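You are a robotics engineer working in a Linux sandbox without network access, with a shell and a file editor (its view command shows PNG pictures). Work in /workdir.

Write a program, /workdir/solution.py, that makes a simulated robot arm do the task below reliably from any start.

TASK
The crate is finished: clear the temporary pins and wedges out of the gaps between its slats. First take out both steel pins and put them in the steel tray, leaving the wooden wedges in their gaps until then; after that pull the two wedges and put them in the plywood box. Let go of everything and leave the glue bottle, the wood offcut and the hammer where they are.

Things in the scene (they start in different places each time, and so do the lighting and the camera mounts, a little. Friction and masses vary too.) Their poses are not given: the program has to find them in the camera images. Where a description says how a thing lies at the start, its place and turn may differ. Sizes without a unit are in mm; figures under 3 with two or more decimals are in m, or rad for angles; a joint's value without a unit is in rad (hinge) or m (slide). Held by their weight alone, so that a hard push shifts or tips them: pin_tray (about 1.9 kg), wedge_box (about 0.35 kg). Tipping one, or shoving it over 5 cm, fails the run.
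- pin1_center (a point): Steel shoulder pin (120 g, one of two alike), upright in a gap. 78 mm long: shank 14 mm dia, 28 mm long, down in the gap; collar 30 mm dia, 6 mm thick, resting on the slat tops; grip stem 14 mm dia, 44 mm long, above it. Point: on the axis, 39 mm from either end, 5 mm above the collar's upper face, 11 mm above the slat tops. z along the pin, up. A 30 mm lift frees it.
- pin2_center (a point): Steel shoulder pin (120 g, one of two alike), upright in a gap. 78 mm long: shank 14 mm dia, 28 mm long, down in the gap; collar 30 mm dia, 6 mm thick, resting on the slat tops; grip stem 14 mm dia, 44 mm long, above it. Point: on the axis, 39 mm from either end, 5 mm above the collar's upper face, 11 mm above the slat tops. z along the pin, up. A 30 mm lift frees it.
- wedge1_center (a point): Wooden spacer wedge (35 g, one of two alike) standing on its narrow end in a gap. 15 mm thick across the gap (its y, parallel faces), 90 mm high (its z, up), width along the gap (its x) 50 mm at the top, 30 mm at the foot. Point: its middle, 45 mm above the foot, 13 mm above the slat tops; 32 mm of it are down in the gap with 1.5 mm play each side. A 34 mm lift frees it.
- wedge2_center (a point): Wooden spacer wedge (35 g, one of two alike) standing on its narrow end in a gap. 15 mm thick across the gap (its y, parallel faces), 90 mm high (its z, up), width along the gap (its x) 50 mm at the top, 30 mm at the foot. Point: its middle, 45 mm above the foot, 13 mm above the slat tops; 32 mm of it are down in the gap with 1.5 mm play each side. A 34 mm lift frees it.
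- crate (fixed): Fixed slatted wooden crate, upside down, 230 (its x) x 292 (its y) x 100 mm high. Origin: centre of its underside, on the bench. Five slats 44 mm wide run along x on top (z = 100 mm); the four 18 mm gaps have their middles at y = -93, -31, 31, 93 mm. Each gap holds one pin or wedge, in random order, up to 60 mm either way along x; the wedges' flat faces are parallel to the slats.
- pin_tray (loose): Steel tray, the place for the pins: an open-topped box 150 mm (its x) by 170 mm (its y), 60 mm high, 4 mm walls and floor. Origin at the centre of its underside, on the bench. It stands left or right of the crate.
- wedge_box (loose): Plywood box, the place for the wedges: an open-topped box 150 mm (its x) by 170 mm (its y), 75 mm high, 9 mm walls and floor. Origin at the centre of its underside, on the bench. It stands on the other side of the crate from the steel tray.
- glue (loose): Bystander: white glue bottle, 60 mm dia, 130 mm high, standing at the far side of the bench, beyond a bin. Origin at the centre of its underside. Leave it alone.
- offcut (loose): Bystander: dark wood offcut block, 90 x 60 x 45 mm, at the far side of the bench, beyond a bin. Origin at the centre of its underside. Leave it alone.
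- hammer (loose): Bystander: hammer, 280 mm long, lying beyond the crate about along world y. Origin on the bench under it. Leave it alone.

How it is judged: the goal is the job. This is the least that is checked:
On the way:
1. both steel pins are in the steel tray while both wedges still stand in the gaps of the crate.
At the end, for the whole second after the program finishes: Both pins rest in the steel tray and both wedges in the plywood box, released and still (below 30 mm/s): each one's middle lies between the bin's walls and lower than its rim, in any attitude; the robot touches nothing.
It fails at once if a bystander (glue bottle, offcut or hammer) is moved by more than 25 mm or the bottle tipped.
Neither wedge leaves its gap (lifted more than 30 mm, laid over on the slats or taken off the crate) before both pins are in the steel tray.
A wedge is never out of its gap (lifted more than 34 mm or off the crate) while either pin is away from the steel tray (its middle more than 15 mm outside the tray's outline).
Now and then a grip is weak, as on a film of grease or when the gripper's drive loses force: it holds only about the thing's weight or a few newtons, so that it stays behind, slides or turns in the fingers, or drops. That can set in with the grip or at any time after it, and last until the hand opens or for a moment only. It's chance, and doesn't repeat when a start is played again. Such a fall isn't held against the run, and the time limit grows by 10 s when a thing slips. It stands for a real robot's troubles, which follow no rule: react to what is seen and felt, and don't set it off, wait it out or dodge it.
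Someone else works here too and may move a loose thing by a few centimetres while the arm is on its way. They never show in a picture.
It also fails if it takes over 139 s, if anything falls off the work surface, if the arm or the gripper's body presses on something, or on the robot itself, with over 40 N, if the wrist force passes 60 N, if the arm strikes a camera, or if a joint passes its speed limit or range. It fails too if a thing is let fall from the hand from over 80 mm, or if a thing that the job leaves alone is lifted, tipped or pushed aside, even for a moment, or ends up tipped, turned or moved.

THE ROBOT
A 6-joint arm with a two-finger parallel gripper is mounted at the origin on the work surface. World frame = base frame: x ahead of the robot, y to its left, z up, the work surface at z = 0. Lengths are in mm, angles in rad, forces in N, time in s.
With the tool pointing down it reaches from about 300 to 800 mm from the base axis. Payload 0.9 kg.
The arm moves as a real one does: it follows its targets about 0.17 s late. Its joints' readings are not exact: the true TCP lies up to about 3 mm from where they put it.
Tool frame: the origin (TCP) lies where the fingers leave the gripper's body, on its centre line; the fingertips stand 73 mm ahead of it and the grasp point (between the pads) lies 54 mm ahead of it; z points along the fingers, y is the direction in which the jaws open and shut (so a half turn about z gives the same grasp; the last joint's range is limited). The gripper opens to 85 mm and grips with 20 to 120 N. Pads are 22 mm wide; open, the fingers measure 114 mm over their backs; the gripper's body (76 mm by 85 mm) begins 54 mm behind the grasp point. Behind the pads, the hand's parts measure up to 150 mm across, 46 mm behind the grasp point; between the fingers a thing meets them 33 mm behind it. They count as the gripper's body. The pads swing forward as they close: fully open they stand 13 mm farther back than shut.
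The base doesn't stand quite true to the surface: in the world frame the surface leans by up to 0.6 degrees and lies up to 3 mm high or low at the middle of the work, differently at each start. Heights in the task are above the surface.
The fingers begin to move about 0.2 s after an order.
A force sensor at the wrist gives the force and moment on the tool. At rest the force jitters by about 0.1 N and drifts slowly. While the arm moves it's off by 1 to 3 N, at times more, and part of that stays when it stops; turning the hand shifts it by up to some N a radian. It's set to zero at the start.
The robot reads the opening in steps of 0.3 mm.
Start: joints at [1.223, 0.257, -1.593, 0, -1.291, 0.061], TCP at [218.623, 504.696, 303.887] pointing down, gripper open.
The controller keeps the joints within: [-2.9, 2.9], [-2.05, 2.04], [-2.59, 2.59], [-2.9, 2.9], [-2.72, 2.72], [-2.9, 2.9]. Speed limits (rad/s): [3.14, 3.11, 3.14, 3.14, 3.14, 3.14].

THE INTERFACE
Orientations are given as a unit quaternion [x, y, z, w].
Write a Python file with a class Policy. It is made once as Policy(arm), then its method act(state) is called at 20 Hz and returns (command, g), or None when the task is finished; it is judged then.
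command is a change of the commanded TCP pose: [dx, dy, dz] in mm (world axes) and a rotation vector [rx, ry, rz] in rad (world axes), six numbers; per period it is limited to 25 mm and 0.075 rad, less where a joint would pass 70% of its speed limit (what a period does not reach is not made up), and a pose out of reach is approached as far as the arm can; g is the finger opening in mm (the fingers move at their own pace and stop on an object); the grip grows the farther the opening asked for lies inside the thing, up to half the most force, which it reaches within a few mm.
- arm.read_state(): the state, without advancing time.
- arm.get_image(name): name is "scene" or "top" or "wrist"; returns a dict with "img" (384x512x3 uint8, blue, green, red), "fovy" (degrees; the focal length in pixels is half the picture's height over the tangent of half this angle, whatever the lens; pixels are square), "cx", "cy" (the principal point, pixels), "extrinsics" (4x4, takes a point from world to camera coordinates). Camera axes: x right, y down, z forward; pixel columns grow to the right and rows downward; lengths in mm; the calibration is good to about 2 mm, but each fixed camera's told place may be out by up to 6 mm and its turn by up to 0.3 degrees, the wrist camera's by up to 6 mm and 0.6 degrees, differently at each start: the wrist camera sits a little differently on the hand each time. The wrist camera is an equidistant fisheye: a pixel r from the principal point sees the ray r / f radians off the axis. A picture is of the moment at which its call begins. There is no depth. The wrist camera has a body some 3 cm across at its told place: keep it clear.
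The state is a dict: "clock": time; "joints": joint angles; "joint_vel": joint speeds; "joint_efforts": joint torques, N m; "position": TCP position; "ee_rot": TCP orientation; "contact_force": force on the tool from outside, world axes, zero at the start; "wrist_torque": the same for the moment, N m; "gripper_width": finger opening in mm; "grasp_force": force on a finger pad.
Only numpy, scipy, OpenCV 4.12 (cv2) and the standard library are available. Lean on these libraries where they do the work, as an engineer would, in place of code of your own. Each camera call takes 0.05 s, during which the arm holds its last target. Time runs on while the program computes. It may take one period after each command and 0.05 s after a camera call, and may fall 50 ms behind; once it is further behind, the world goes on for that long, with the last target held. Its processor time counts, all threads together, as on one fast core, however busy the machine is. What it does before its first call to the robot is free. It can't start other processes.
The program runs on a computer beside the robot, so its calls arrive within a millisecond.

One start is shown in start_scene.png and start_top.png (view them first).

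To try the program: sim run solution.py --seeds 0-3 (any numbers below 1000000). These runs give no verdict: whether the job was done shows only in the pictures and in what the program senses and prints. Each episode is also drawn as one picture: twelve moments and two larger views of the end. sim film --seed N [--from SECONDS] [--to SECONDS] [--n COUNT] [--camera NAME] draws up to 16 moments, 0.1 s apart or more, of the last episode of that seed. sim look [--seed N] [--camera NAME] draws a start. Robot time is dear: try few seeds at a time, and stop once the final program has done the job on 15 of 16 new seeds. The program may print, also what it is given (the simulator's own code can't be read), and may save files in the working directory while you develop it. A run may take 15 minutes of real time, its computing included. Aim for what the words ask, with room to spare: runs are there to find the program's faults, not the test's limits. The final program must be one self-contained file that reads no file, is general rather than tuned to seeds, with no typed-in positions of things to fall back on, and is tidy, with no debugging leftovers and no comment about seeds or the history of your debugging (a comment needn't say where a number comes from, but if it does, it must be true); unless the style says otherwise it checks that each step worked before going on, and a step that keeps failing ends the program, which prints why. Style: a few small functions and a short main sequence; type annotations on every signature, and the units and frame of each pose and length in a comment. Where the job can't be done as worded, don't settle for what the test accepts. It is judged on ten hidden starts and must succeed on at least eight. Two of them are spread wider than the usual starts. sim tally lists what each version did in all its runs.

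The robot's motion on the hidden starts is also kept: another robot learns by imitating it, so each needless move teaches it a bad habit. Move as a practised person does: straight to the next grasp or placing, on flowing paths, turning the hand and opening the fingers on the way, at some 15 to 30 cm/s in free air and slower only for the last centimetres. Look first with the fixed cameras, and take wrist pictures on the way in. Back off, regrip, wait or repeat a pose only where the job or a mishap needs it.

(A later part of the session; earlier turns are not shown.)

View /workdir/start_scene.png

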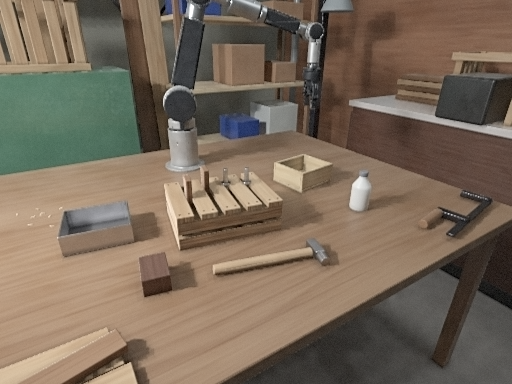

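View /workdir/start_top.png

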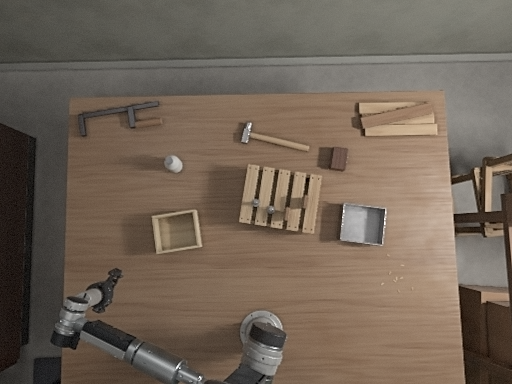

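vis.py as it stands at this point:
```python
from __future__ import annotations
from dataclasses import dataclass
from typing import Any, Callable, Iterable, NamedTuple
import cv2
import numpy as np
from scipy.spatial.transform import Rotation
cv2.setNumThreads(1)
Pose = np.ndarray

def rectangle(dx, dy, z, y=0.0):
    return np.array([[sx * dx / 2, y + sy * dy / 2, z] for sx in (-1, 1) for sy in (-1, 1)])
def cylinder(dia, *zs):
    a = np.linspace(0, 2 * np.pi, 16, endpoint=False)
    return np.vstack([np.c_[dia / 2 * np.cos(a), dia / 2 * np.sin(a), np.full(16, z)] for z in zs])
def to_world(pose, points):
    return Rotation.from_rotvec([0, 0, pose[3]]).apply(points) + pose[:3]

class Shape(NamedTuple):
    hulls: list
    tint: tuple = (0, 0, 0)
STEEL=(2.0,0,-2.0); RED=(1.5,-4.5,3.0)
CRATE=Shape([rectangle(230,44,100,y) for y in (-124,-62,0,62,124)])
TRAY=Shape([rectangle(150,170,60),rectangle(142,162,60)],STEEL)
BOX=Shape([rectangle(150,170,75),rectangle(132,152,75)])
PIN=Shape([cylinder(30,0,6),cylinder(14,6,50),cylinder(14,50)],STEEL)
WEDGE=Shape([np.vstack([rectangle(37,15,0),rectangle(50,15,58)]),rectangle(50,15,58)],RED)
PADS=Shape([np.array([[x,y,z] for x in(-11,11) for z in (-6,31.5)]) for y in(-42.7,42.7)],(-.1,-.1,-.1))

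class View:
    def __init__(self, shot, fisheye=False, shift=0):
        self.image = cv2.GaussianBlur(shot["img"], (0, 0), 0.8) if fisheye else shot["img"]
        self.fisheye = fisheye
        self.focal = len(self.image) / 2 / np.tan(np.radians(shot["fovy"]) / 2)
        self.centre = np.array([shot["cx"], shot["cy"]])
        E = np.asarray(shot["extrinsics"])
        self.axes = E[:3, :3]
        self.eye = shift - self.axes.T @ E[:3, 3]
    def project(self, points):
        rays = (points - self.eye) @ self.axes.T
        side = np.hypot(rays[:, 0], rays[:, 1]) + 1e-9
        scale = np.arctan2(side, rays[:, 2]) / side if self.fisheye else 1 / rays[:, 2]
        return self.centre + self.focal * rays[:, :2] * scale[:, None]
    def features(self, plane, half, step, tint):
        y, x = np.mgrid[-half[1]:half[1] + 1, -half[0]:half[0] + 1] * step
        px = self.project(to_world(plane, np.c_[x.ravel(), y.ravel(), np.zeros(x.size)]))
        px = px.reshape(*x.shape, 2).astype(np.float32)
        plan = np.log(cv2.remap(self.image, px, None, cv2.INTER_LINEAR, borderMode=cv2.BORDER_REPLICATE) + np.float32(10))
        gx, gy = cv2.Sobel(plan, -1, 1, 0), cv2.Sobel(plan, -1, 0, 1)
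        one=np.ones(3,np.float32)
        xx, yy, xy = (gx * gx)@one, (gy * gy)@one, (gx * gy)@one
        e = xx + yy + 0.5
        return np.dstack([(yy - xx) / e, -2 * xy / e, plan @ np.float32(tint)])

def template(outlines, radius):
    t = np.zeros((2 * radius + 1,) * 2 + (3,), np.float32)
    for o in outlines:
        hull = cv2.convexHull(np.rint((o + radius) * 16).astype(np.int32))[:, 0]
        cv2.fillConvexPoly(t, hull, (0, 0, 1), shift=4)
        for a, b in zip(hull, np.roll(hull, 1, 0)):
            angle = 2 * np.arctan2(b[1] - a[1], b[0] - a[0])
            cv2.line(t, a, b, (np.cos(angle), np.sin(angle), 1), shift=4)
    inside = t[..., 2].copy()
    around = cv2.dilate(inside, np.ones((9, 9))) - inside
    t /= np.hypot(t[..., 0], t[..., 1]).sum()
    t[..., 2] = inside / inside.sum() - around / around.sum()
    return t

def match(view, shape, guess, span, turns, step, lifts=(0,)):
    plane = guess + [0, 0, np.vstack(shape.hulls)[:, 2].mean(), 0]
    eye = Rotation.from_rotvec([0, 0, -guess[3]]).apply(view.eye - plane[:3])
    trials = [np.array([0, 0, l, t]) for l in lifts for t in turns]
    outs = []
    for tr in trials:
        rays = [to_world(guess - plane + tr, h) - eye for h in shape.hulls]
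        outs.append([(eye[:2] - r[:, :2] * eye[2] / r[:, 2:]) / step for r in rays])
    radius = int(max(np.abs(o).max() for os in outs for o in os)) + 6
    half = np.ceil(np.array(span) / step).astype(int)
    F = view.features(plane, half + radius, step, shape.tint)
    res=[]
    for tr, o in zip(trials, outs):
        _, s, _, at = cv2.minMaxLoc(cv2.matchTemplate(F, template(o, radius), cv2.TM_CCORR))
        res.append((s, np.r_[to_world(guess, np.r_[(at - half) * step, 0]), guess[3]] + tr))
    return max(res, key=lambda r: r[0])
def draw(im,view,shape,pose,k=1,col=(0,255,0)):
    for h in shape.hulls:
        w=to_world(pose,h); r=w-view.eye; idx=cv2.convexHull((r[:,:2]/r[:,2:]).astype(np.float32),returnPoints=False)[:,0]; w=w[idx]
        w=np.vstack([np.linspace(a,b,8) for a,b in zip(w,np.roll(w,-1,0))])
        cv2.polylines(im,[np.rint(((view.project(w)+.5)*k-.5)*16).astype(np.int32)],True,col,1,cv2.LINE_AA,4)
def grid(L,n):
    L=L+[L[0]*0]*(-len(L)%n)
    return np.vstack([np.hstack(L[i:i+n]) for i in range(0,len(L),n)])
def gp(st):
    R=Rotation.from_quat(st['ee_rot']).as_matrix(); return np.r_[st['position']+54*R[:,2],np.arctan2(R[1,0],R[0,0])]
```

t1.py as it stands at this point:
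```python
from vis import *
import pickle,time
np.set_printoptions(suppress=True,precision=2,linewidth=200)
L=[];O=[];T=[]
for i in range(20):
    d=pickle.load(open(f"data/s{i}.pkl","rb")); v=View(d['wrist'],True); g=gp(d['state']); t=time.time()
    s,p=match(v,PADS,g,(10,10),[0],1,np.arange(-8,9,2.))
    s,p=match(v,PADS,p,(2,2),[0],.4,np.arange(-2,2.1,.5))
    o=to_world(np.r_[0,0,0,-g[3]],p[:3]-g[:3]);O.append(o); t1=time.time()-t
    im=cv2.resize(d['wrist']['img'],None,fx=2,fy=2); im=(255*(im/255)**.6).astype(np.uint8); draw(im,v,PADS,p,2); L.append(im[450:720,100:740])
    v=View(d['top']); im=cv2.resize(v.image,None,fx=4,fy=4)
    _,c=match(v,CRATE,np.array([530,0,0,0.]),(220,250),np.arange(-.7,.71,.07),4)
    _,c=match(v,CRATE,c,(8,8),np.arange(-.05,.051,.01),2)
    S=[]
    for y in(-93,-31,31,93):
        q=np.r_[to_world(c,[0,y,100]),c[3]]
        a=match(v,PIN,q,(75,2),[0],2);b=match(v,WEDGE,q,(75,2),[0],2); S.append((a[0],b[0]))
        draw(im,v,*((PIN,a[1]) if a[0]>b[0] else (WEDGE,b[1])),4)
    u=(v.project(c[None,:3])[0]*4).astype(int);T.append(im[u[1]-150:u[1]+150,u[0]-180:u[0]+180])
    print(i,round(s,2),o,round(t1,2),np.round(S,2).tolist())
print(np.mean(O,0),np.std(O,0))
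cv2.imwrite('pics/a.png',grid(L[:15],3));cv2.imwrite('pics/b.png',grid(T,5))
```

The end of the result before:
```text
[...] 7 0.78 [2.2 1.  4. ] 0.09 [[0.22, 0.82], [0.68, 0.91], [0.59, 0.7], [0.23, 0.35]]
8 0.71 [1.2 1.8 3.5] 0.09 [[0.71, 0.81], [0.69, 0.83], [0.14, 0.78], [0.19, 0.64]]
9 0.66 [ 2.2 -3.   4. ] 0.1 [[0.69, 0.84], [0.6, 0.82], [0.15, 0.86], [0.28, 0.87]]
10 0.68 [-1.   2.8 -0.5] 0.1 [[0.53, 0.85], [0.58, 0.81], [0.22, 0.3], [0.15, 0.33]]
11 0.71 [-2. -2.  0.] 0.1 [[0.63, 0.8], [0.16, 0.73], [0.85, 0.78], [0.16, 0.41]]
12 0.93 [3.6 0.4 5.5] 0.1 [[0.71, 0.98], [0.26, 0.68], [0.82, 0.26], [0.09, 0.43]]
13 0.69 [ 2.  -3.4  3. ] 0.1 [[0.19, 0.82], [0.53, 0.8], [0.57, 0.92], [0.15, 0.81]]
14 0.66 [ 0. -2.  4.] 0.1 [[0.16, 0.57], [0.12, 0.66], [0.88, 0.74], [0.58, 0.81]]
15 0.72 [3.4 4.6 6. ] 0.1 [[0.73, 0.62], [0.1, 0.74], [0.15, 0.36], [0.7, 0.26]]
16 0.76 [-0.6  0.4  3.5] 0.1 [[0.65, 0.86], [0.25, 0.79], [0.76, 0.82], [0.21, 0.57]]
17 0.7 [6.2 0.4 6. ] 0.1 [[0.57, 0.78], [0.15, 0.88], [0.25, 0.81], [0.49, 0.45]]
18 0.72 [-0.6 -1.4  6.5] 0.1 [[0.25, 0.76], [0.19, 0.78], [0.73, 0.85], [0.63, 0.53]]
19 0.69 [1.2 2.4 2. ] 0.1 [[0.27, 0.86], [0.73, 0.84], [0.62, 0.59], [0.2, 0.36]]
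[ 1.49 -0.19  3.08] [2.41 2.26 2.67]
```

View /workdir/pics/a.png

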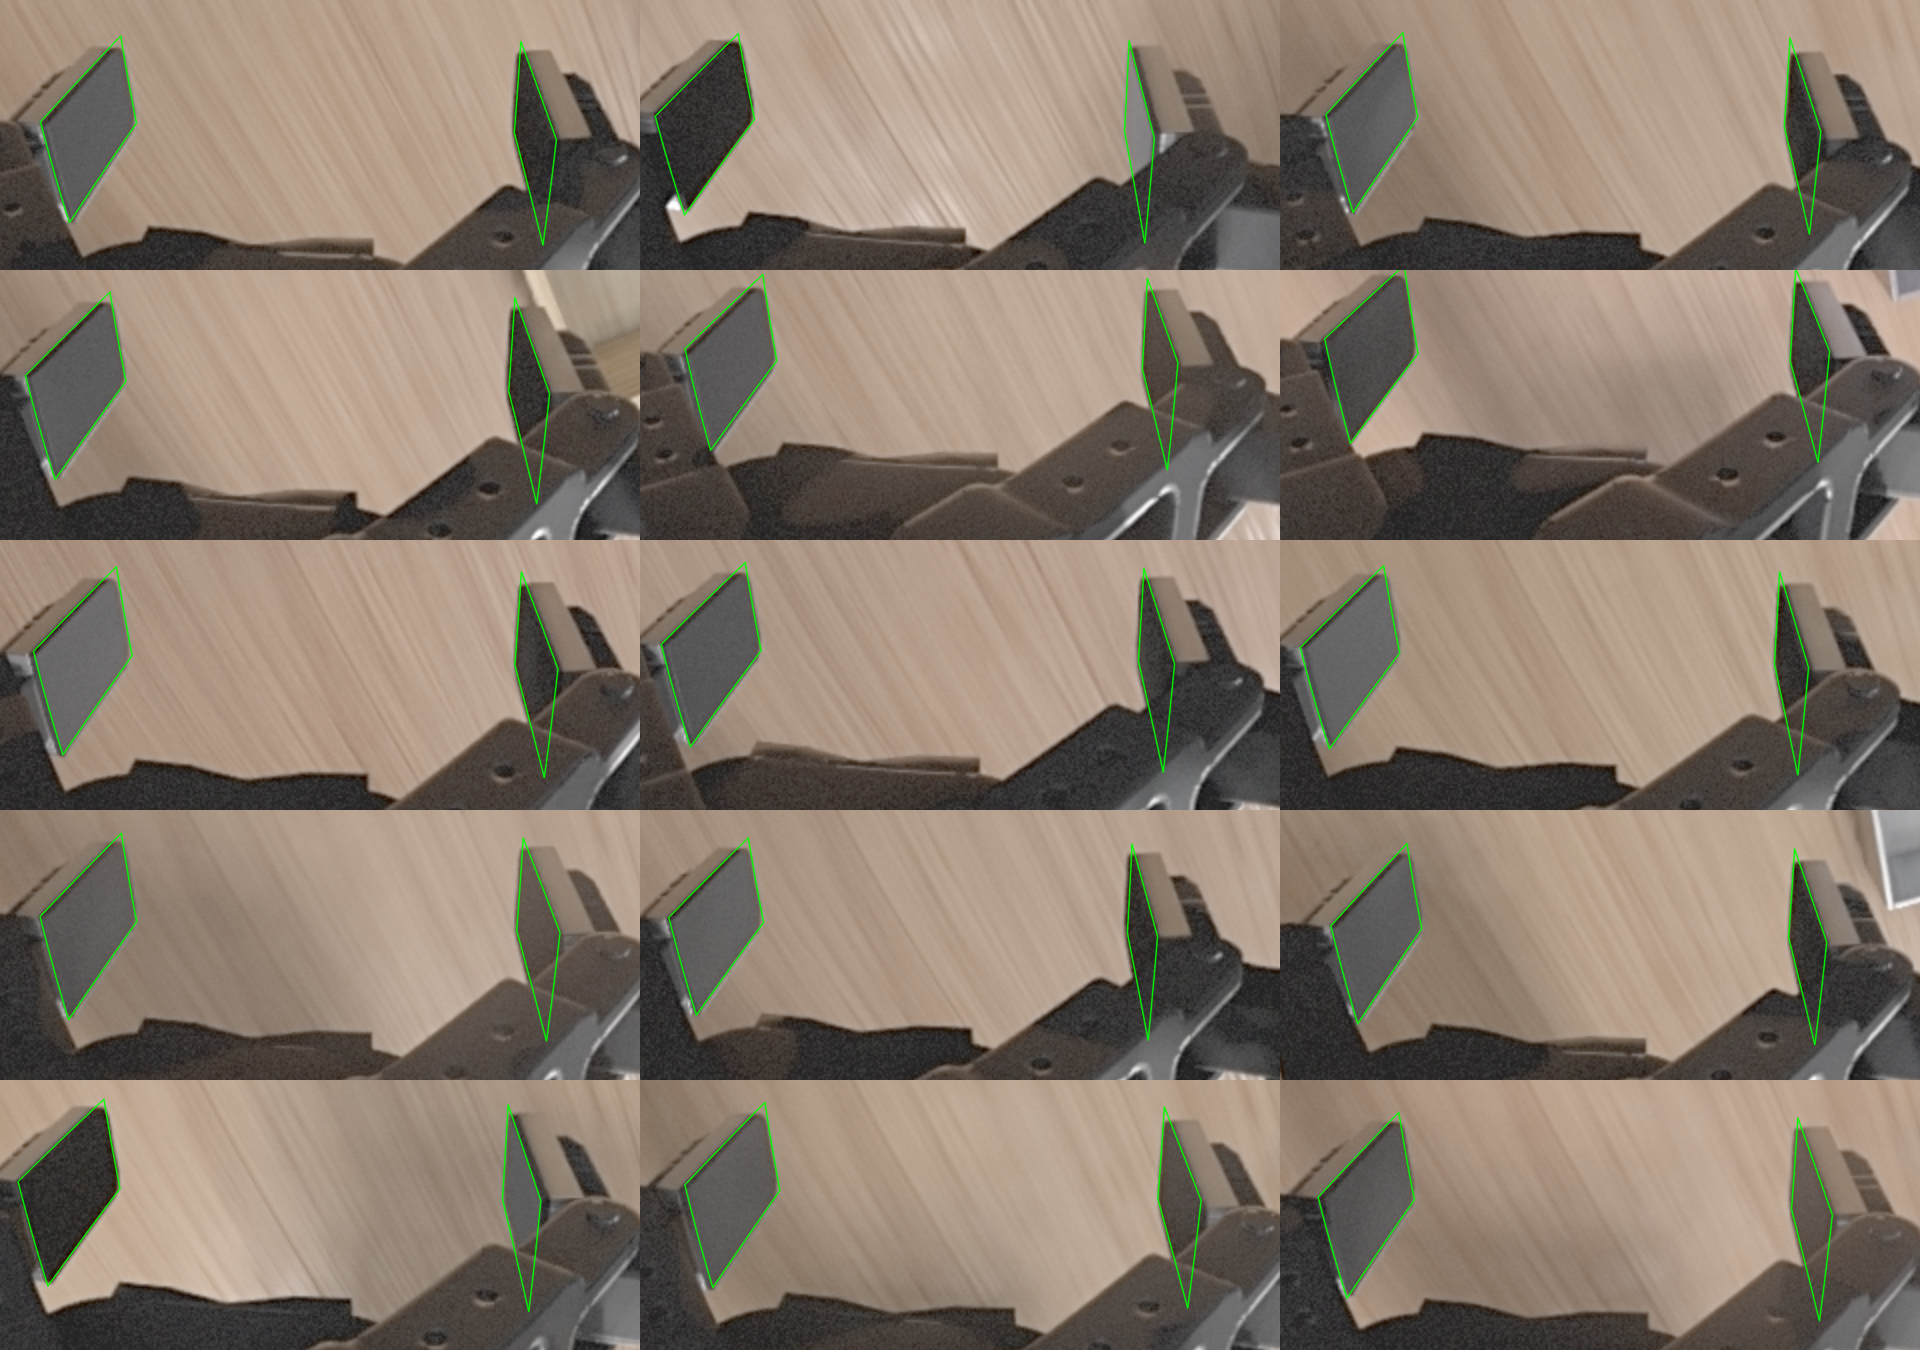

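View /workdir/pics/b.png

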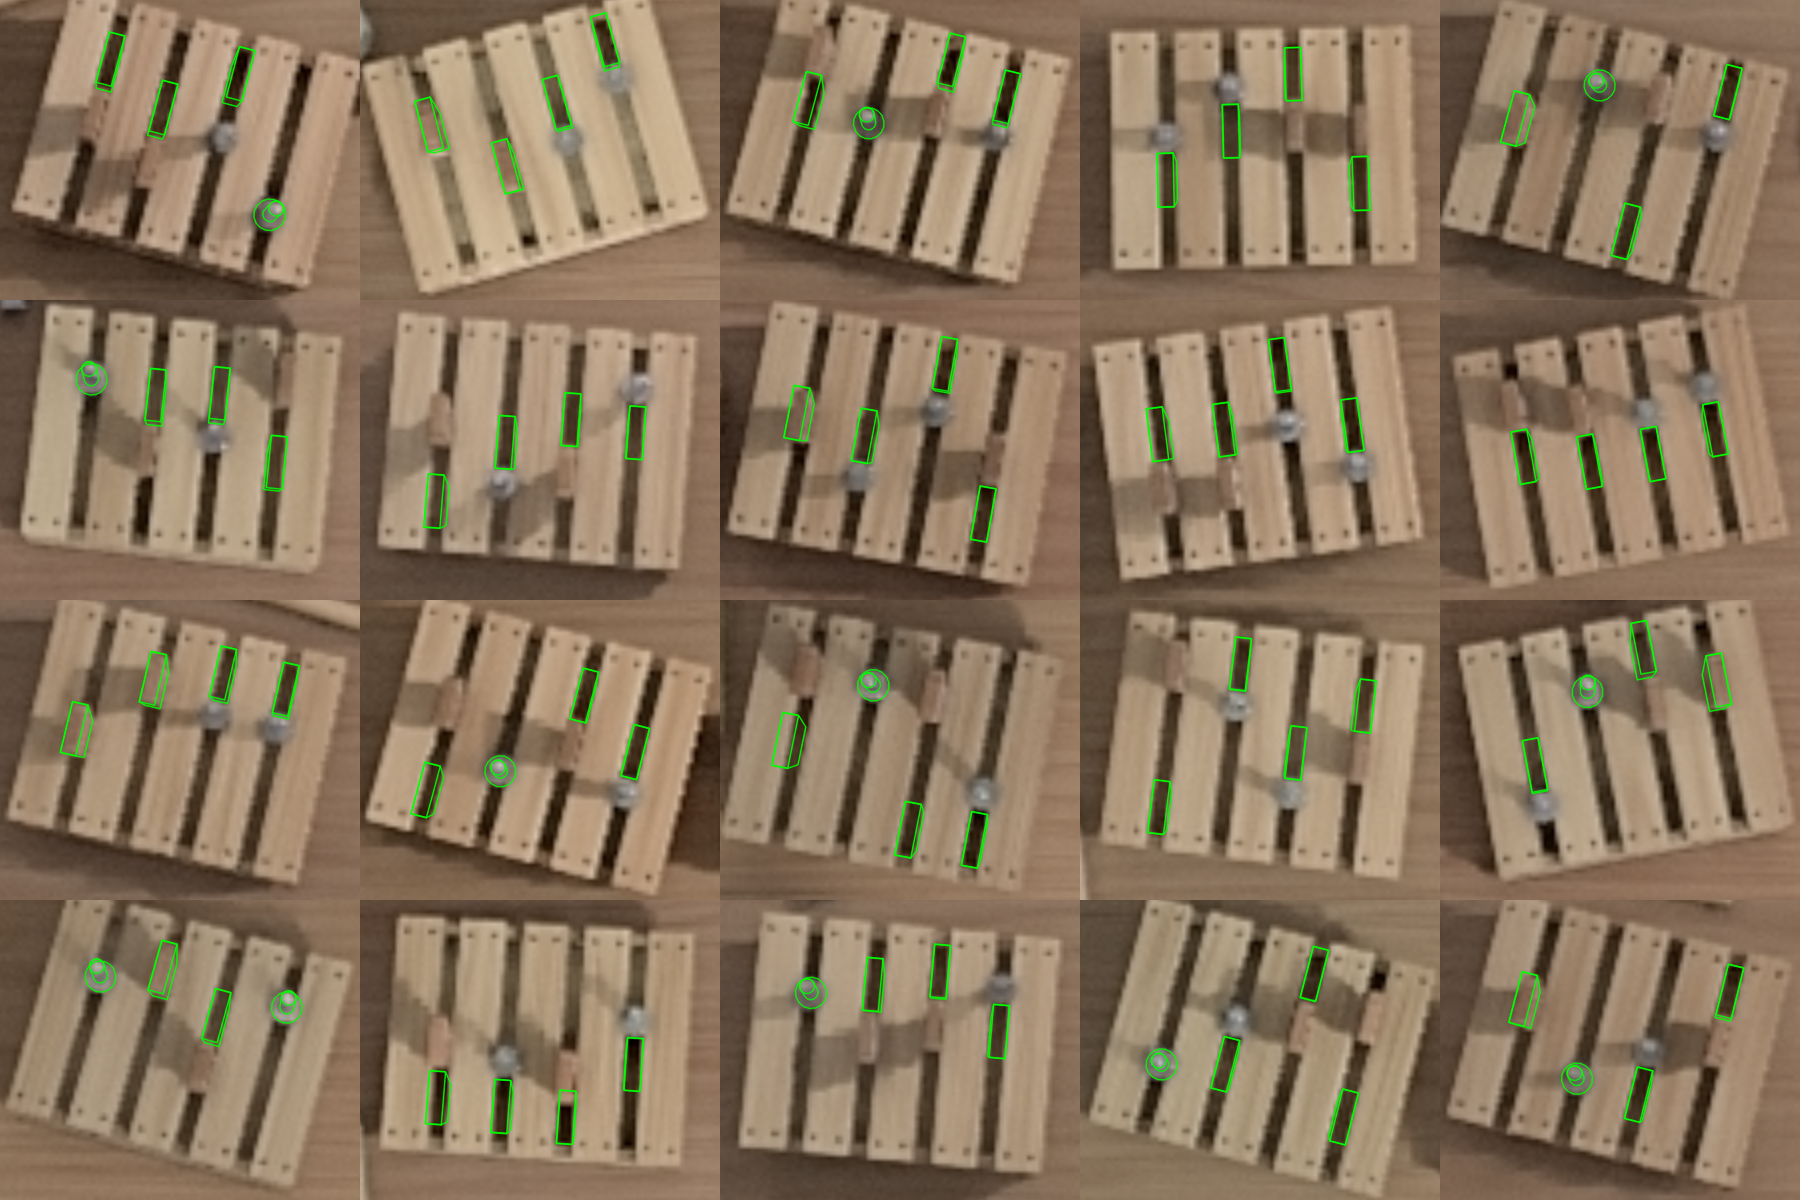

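```bash
cd /workdir; cat > t2.py <<'E'
from vis import *
import pickle
L=[]
def maps(im):
    g=np.log(im+np.float32(60))
    f=lambda w,o:cv2.cvtColor(np.clip(128+o+200*(g@np.float32(w)),0,255).astype(np.uint8),cv2.COLOR_GRAY2BGR)
    return [im,f((3,-9,6),-80),f((2.5,0,-2.5),100)]
for i in range(6):
    d=pickle.load(open(f"data/p{i}.pkl","rb")); L+=maps(View(d[1][2]['wrist'],True).image)[1:]
for i in (0,1,3,6,9,11,13,17):
    d=pickle.load(open(f"data/s{i}.pkl","rb")); L+=maps(cv2.resize(d['top']['img'][120:264,170:362],(512,384)))[1:2]
cv2.imwrite('pics/a.png',grid(L,4))
E
python3 t2.py
```

View /workdir/pics/a.png

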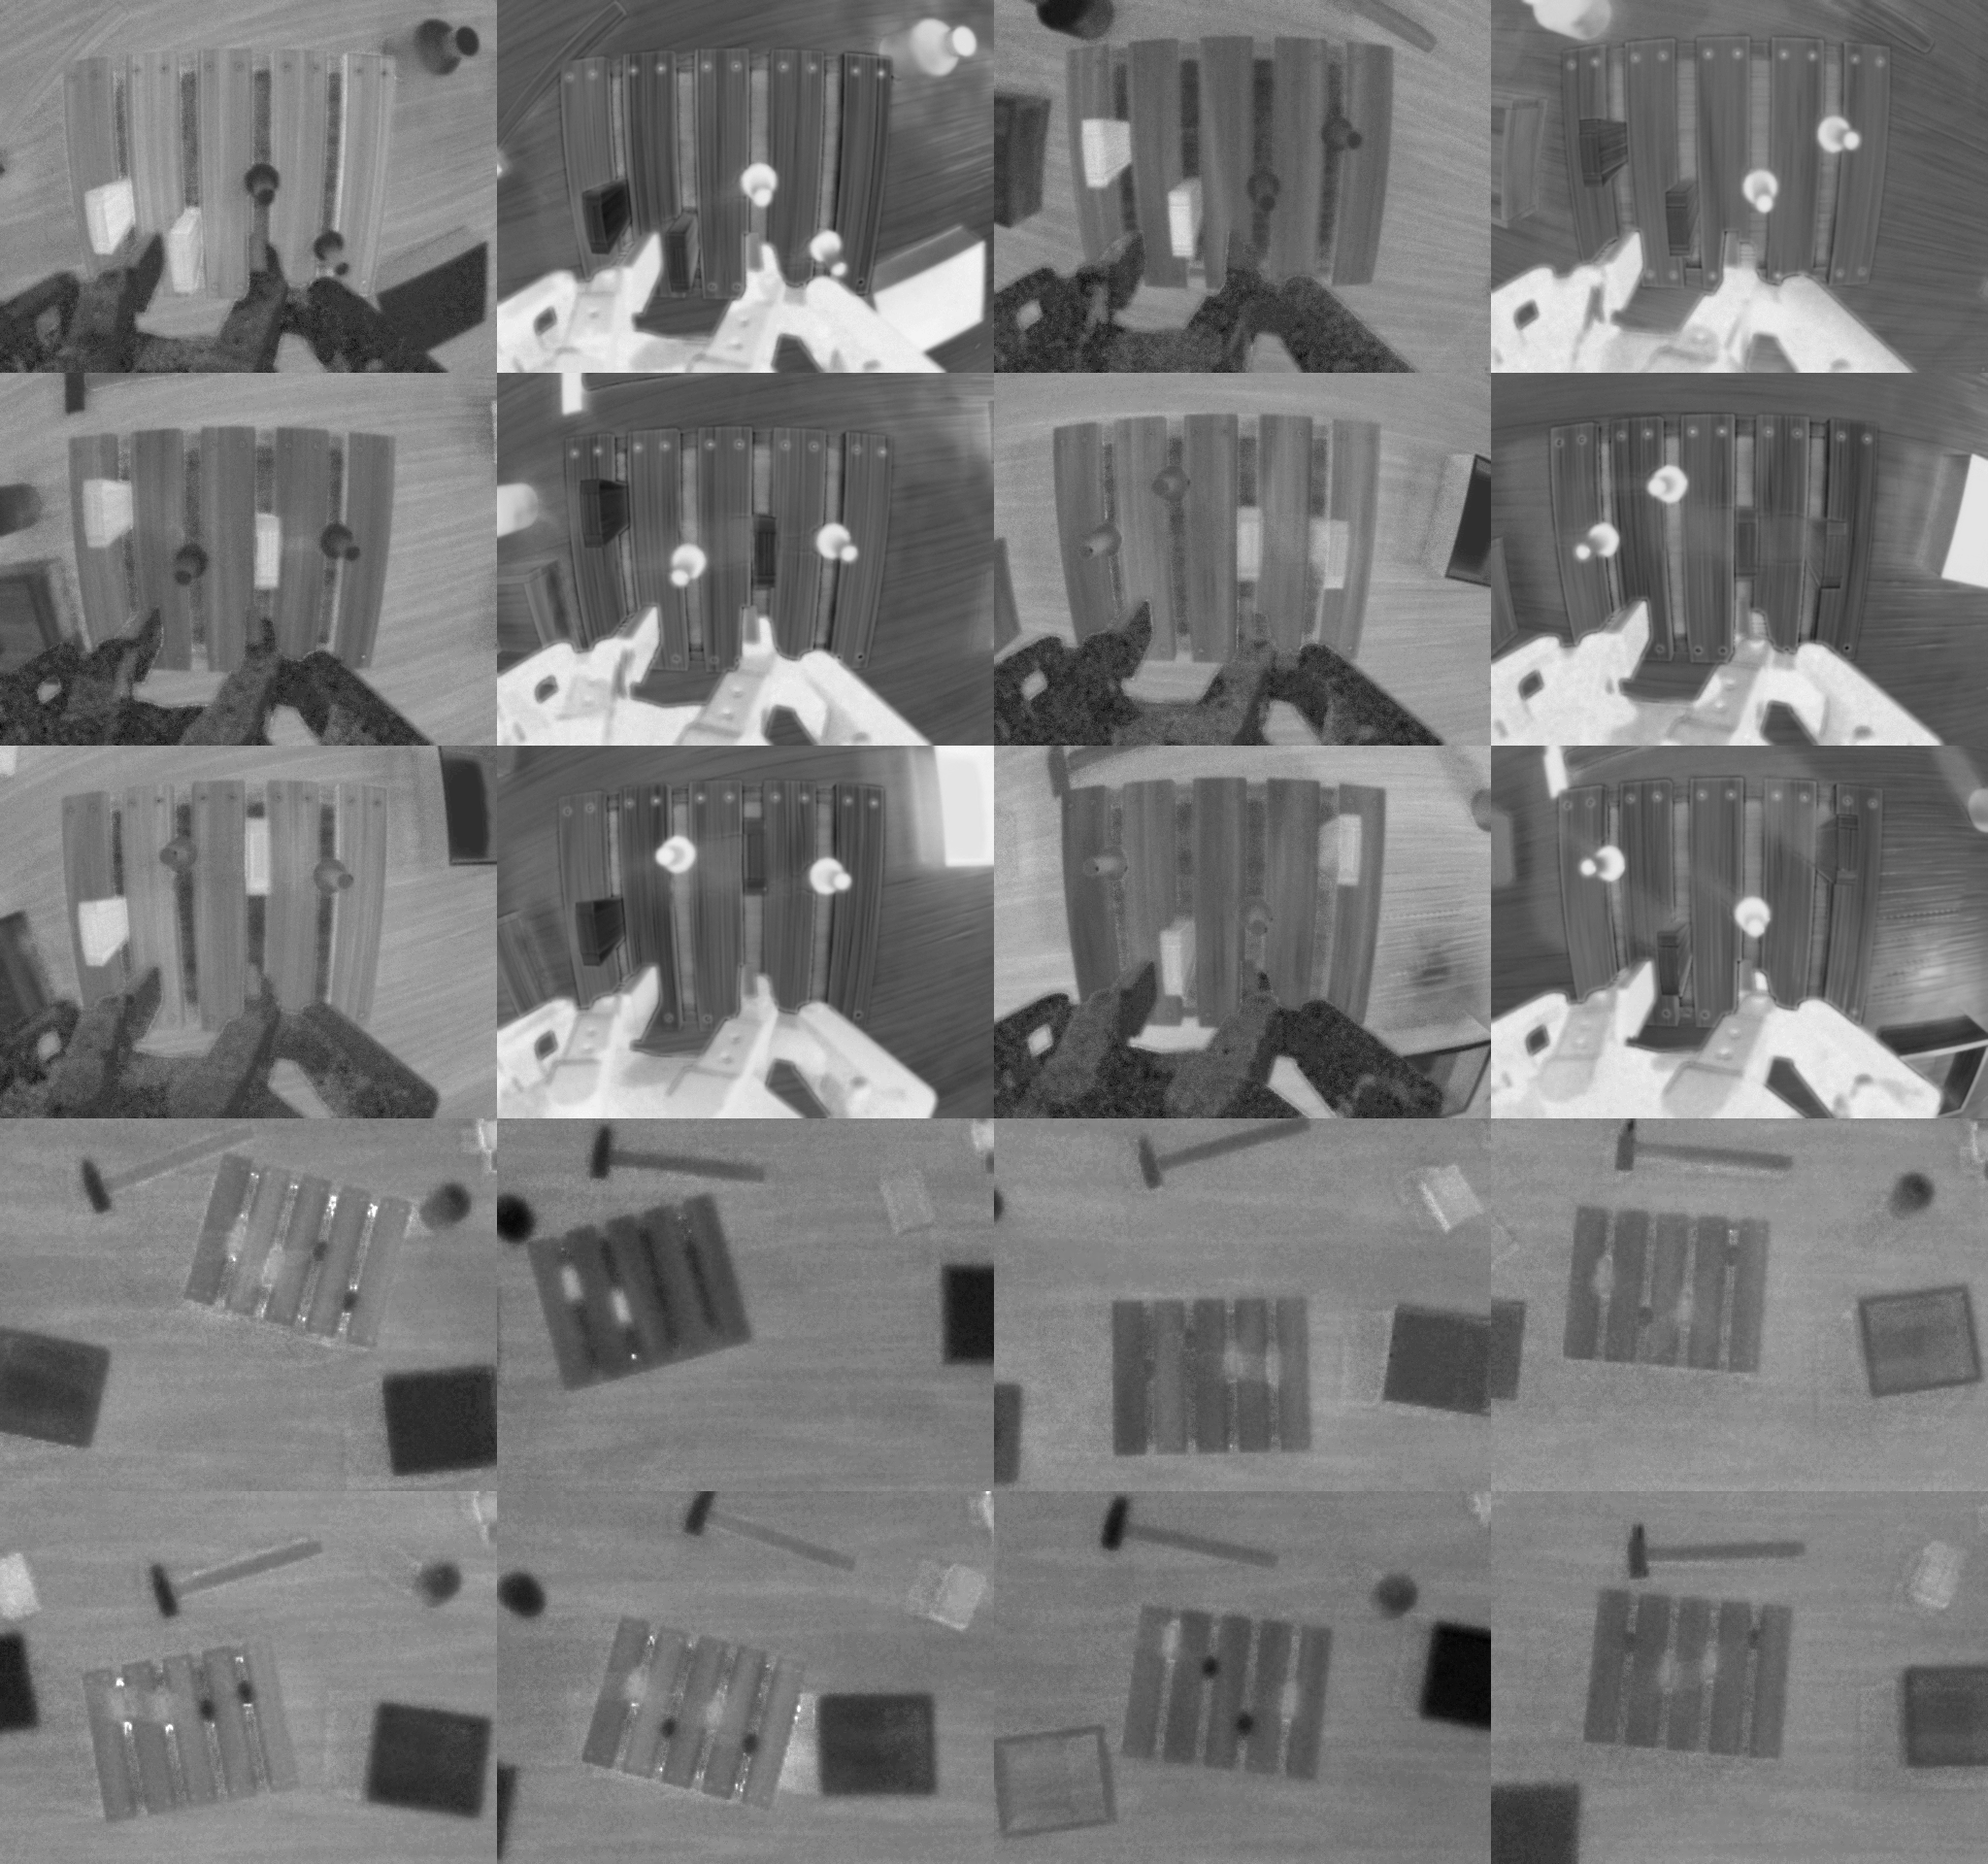

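```bash
cd /workdir; python3 - <<'E'
s=open('vis.py').read()
s=s.replace("np.float32(10))","np.float32(60))").replace("e = xx + yy + 0.5","e = xx + yy + 0.25")
s=s.replace("RED=(1.5,-4.5,3.0)","RED=(6,-18,12)").replace("STEEL=(2.0,0,-2.0)","STEEL=(2.5,0,-2.5)")
s=s.replace("for y in(-42.7,42.7)],(-.1,-.1,-.1))","for y in(-42.7,42.7)]+[np.array([[11,s*y,z] for y in(42.7,49.7) for z in (-6,31.5)]) for s in(-1,1)],(-.1,-.1,-.1))\nPLUG=Shape([rectangle(50,12,58)],(10,-30,40))")
open('vis.py','w').write(s)
s=open('t1.py').read()
s=s.replace("match(v,WEDGE,q,(75,2)","match(v,PLUG,q,(66,0)").replace("a[0]>b[0]","a[0]>.33")
open('t1.py','w').write(s)
E
python3 t1.py
```

View /workdir/pics/a.png

View /workdir/pics/b.png

```text
0 0.59 [-1.6 -2.   3.5] 0.14 [[0.63, -0.15], [0.56, -1.5], [0.21, 2.83], [0.24, 1.6]]
1 0.62 [-1.4  4.   1.5] 0.13 [[0.41, -1.62], [0.54, -1.95], [0.24, 0.11], [0.22, 1.25]]
2 0.53 [-2.4 -0.6  0.5] 0.11 [[0.46, -4.59], [0.2, 1.3], [0.63, -1.25], [0.22, 2.68]]
3 0.53 [ 1.8 -0.2  4. ] 0.11 [[0.16, 1.13], [0.24, 2.29], [0.49, -2.2], [0.41, -1.11]]
4 0.52 [ 2.6 -0.2 -3.5] 0.12 [[0.48, -2.84], [0.2, 2.12], [0.57, 0.52], [0.14, 1.91]]
5 0.56 [ 5.6 -1.4 -2.5] 0.11 [[0.2, 1.62], [0.54, -2.21], [0.16, 1.38], [0.6, -0.98]]
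6 0.57 [ 1.2 -2.4  6.5] 0.11 [[0.46, -3.29], [0.18, 1.56], [0.55, -1.57], [0.15, 1.71]]
7 0.57 [1.6 1.4 3.5] 0.11 [[0.24, 0.36], [0.56, -3.67], [0.5, -1.23], [0.17, 1.15]]
8 0.53 [0.6 2.  3. ] 0.11 [[0.6, -2.57], [0.55, -3.97], [0.15, 1.07], [0.14, 1.62]]
9 0.48 [ 2.4 -3.   4. ] 0.11 [[0.58, -1.37], [0.52, -2.25], [0.18, 2.32], [0.19, 3.29]]
10 0.54 [-1.8  3.6 -1.5] 0.11 [[0.47, -2.89], [0.52, -1.08], [0.17, 1.99], [0.13, 2.27]]
11 0.51 [-2.  -2.4  0.5] 0.11 [[0.5, -3.49], [0.21, 1.05], [0.75, -1.14], [0.11, 1.57]]
12 0.7 [3.6 0.4 5.5] 0.12 [[0.63, -1.65], [0.21, 2.95], [0.71, 0.54], [0.06, 2.78]]
13 0.5 [ 2. -3.  4.] 0.11 [[0.16, 2.26], [0.47, -1.8], [0.5, -2.75], [0.13, 1.52]]
14 0.55 [-1.  -1.4  3. ] 0.12 [[0.15, 2.97], [0.18, 3.44], [0.79, -0.52], [0.48, -2.39]]
15 0.59 [2.2 5.4 4. ] 0.13 [[0.67, -1.91], [0.17, 1.59], [0.13, 2.06], [0.63, 2.23]]
16 0.57 [-1.6  1.   4.5] 0.12 [[0.58, -1.35], [0.22, 3.6], [0.65, -0.91], [0.19, 3.75]]
17 0.56 [4.8 1.  5. ] 0.11 [[0.51, -4.23], [0.18, 0.96], [0.21, 1.94], [0.41, -0.73]]
18 0.57 [-1.8 -0.6  5.5] 0.11 [[0.19, 4.8], [0.24, 3.93], [0.64, -0.24], [0.54, -0.29]]
19 0.53 [0.2 3.  1.5] 0.12 [[0.25, 2.76], [0.62, -1.45], [0.56, -1.15], [0.16, 1.68]]
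[0.75 0.23 2.62] [2.34 2.37 2.67]
```

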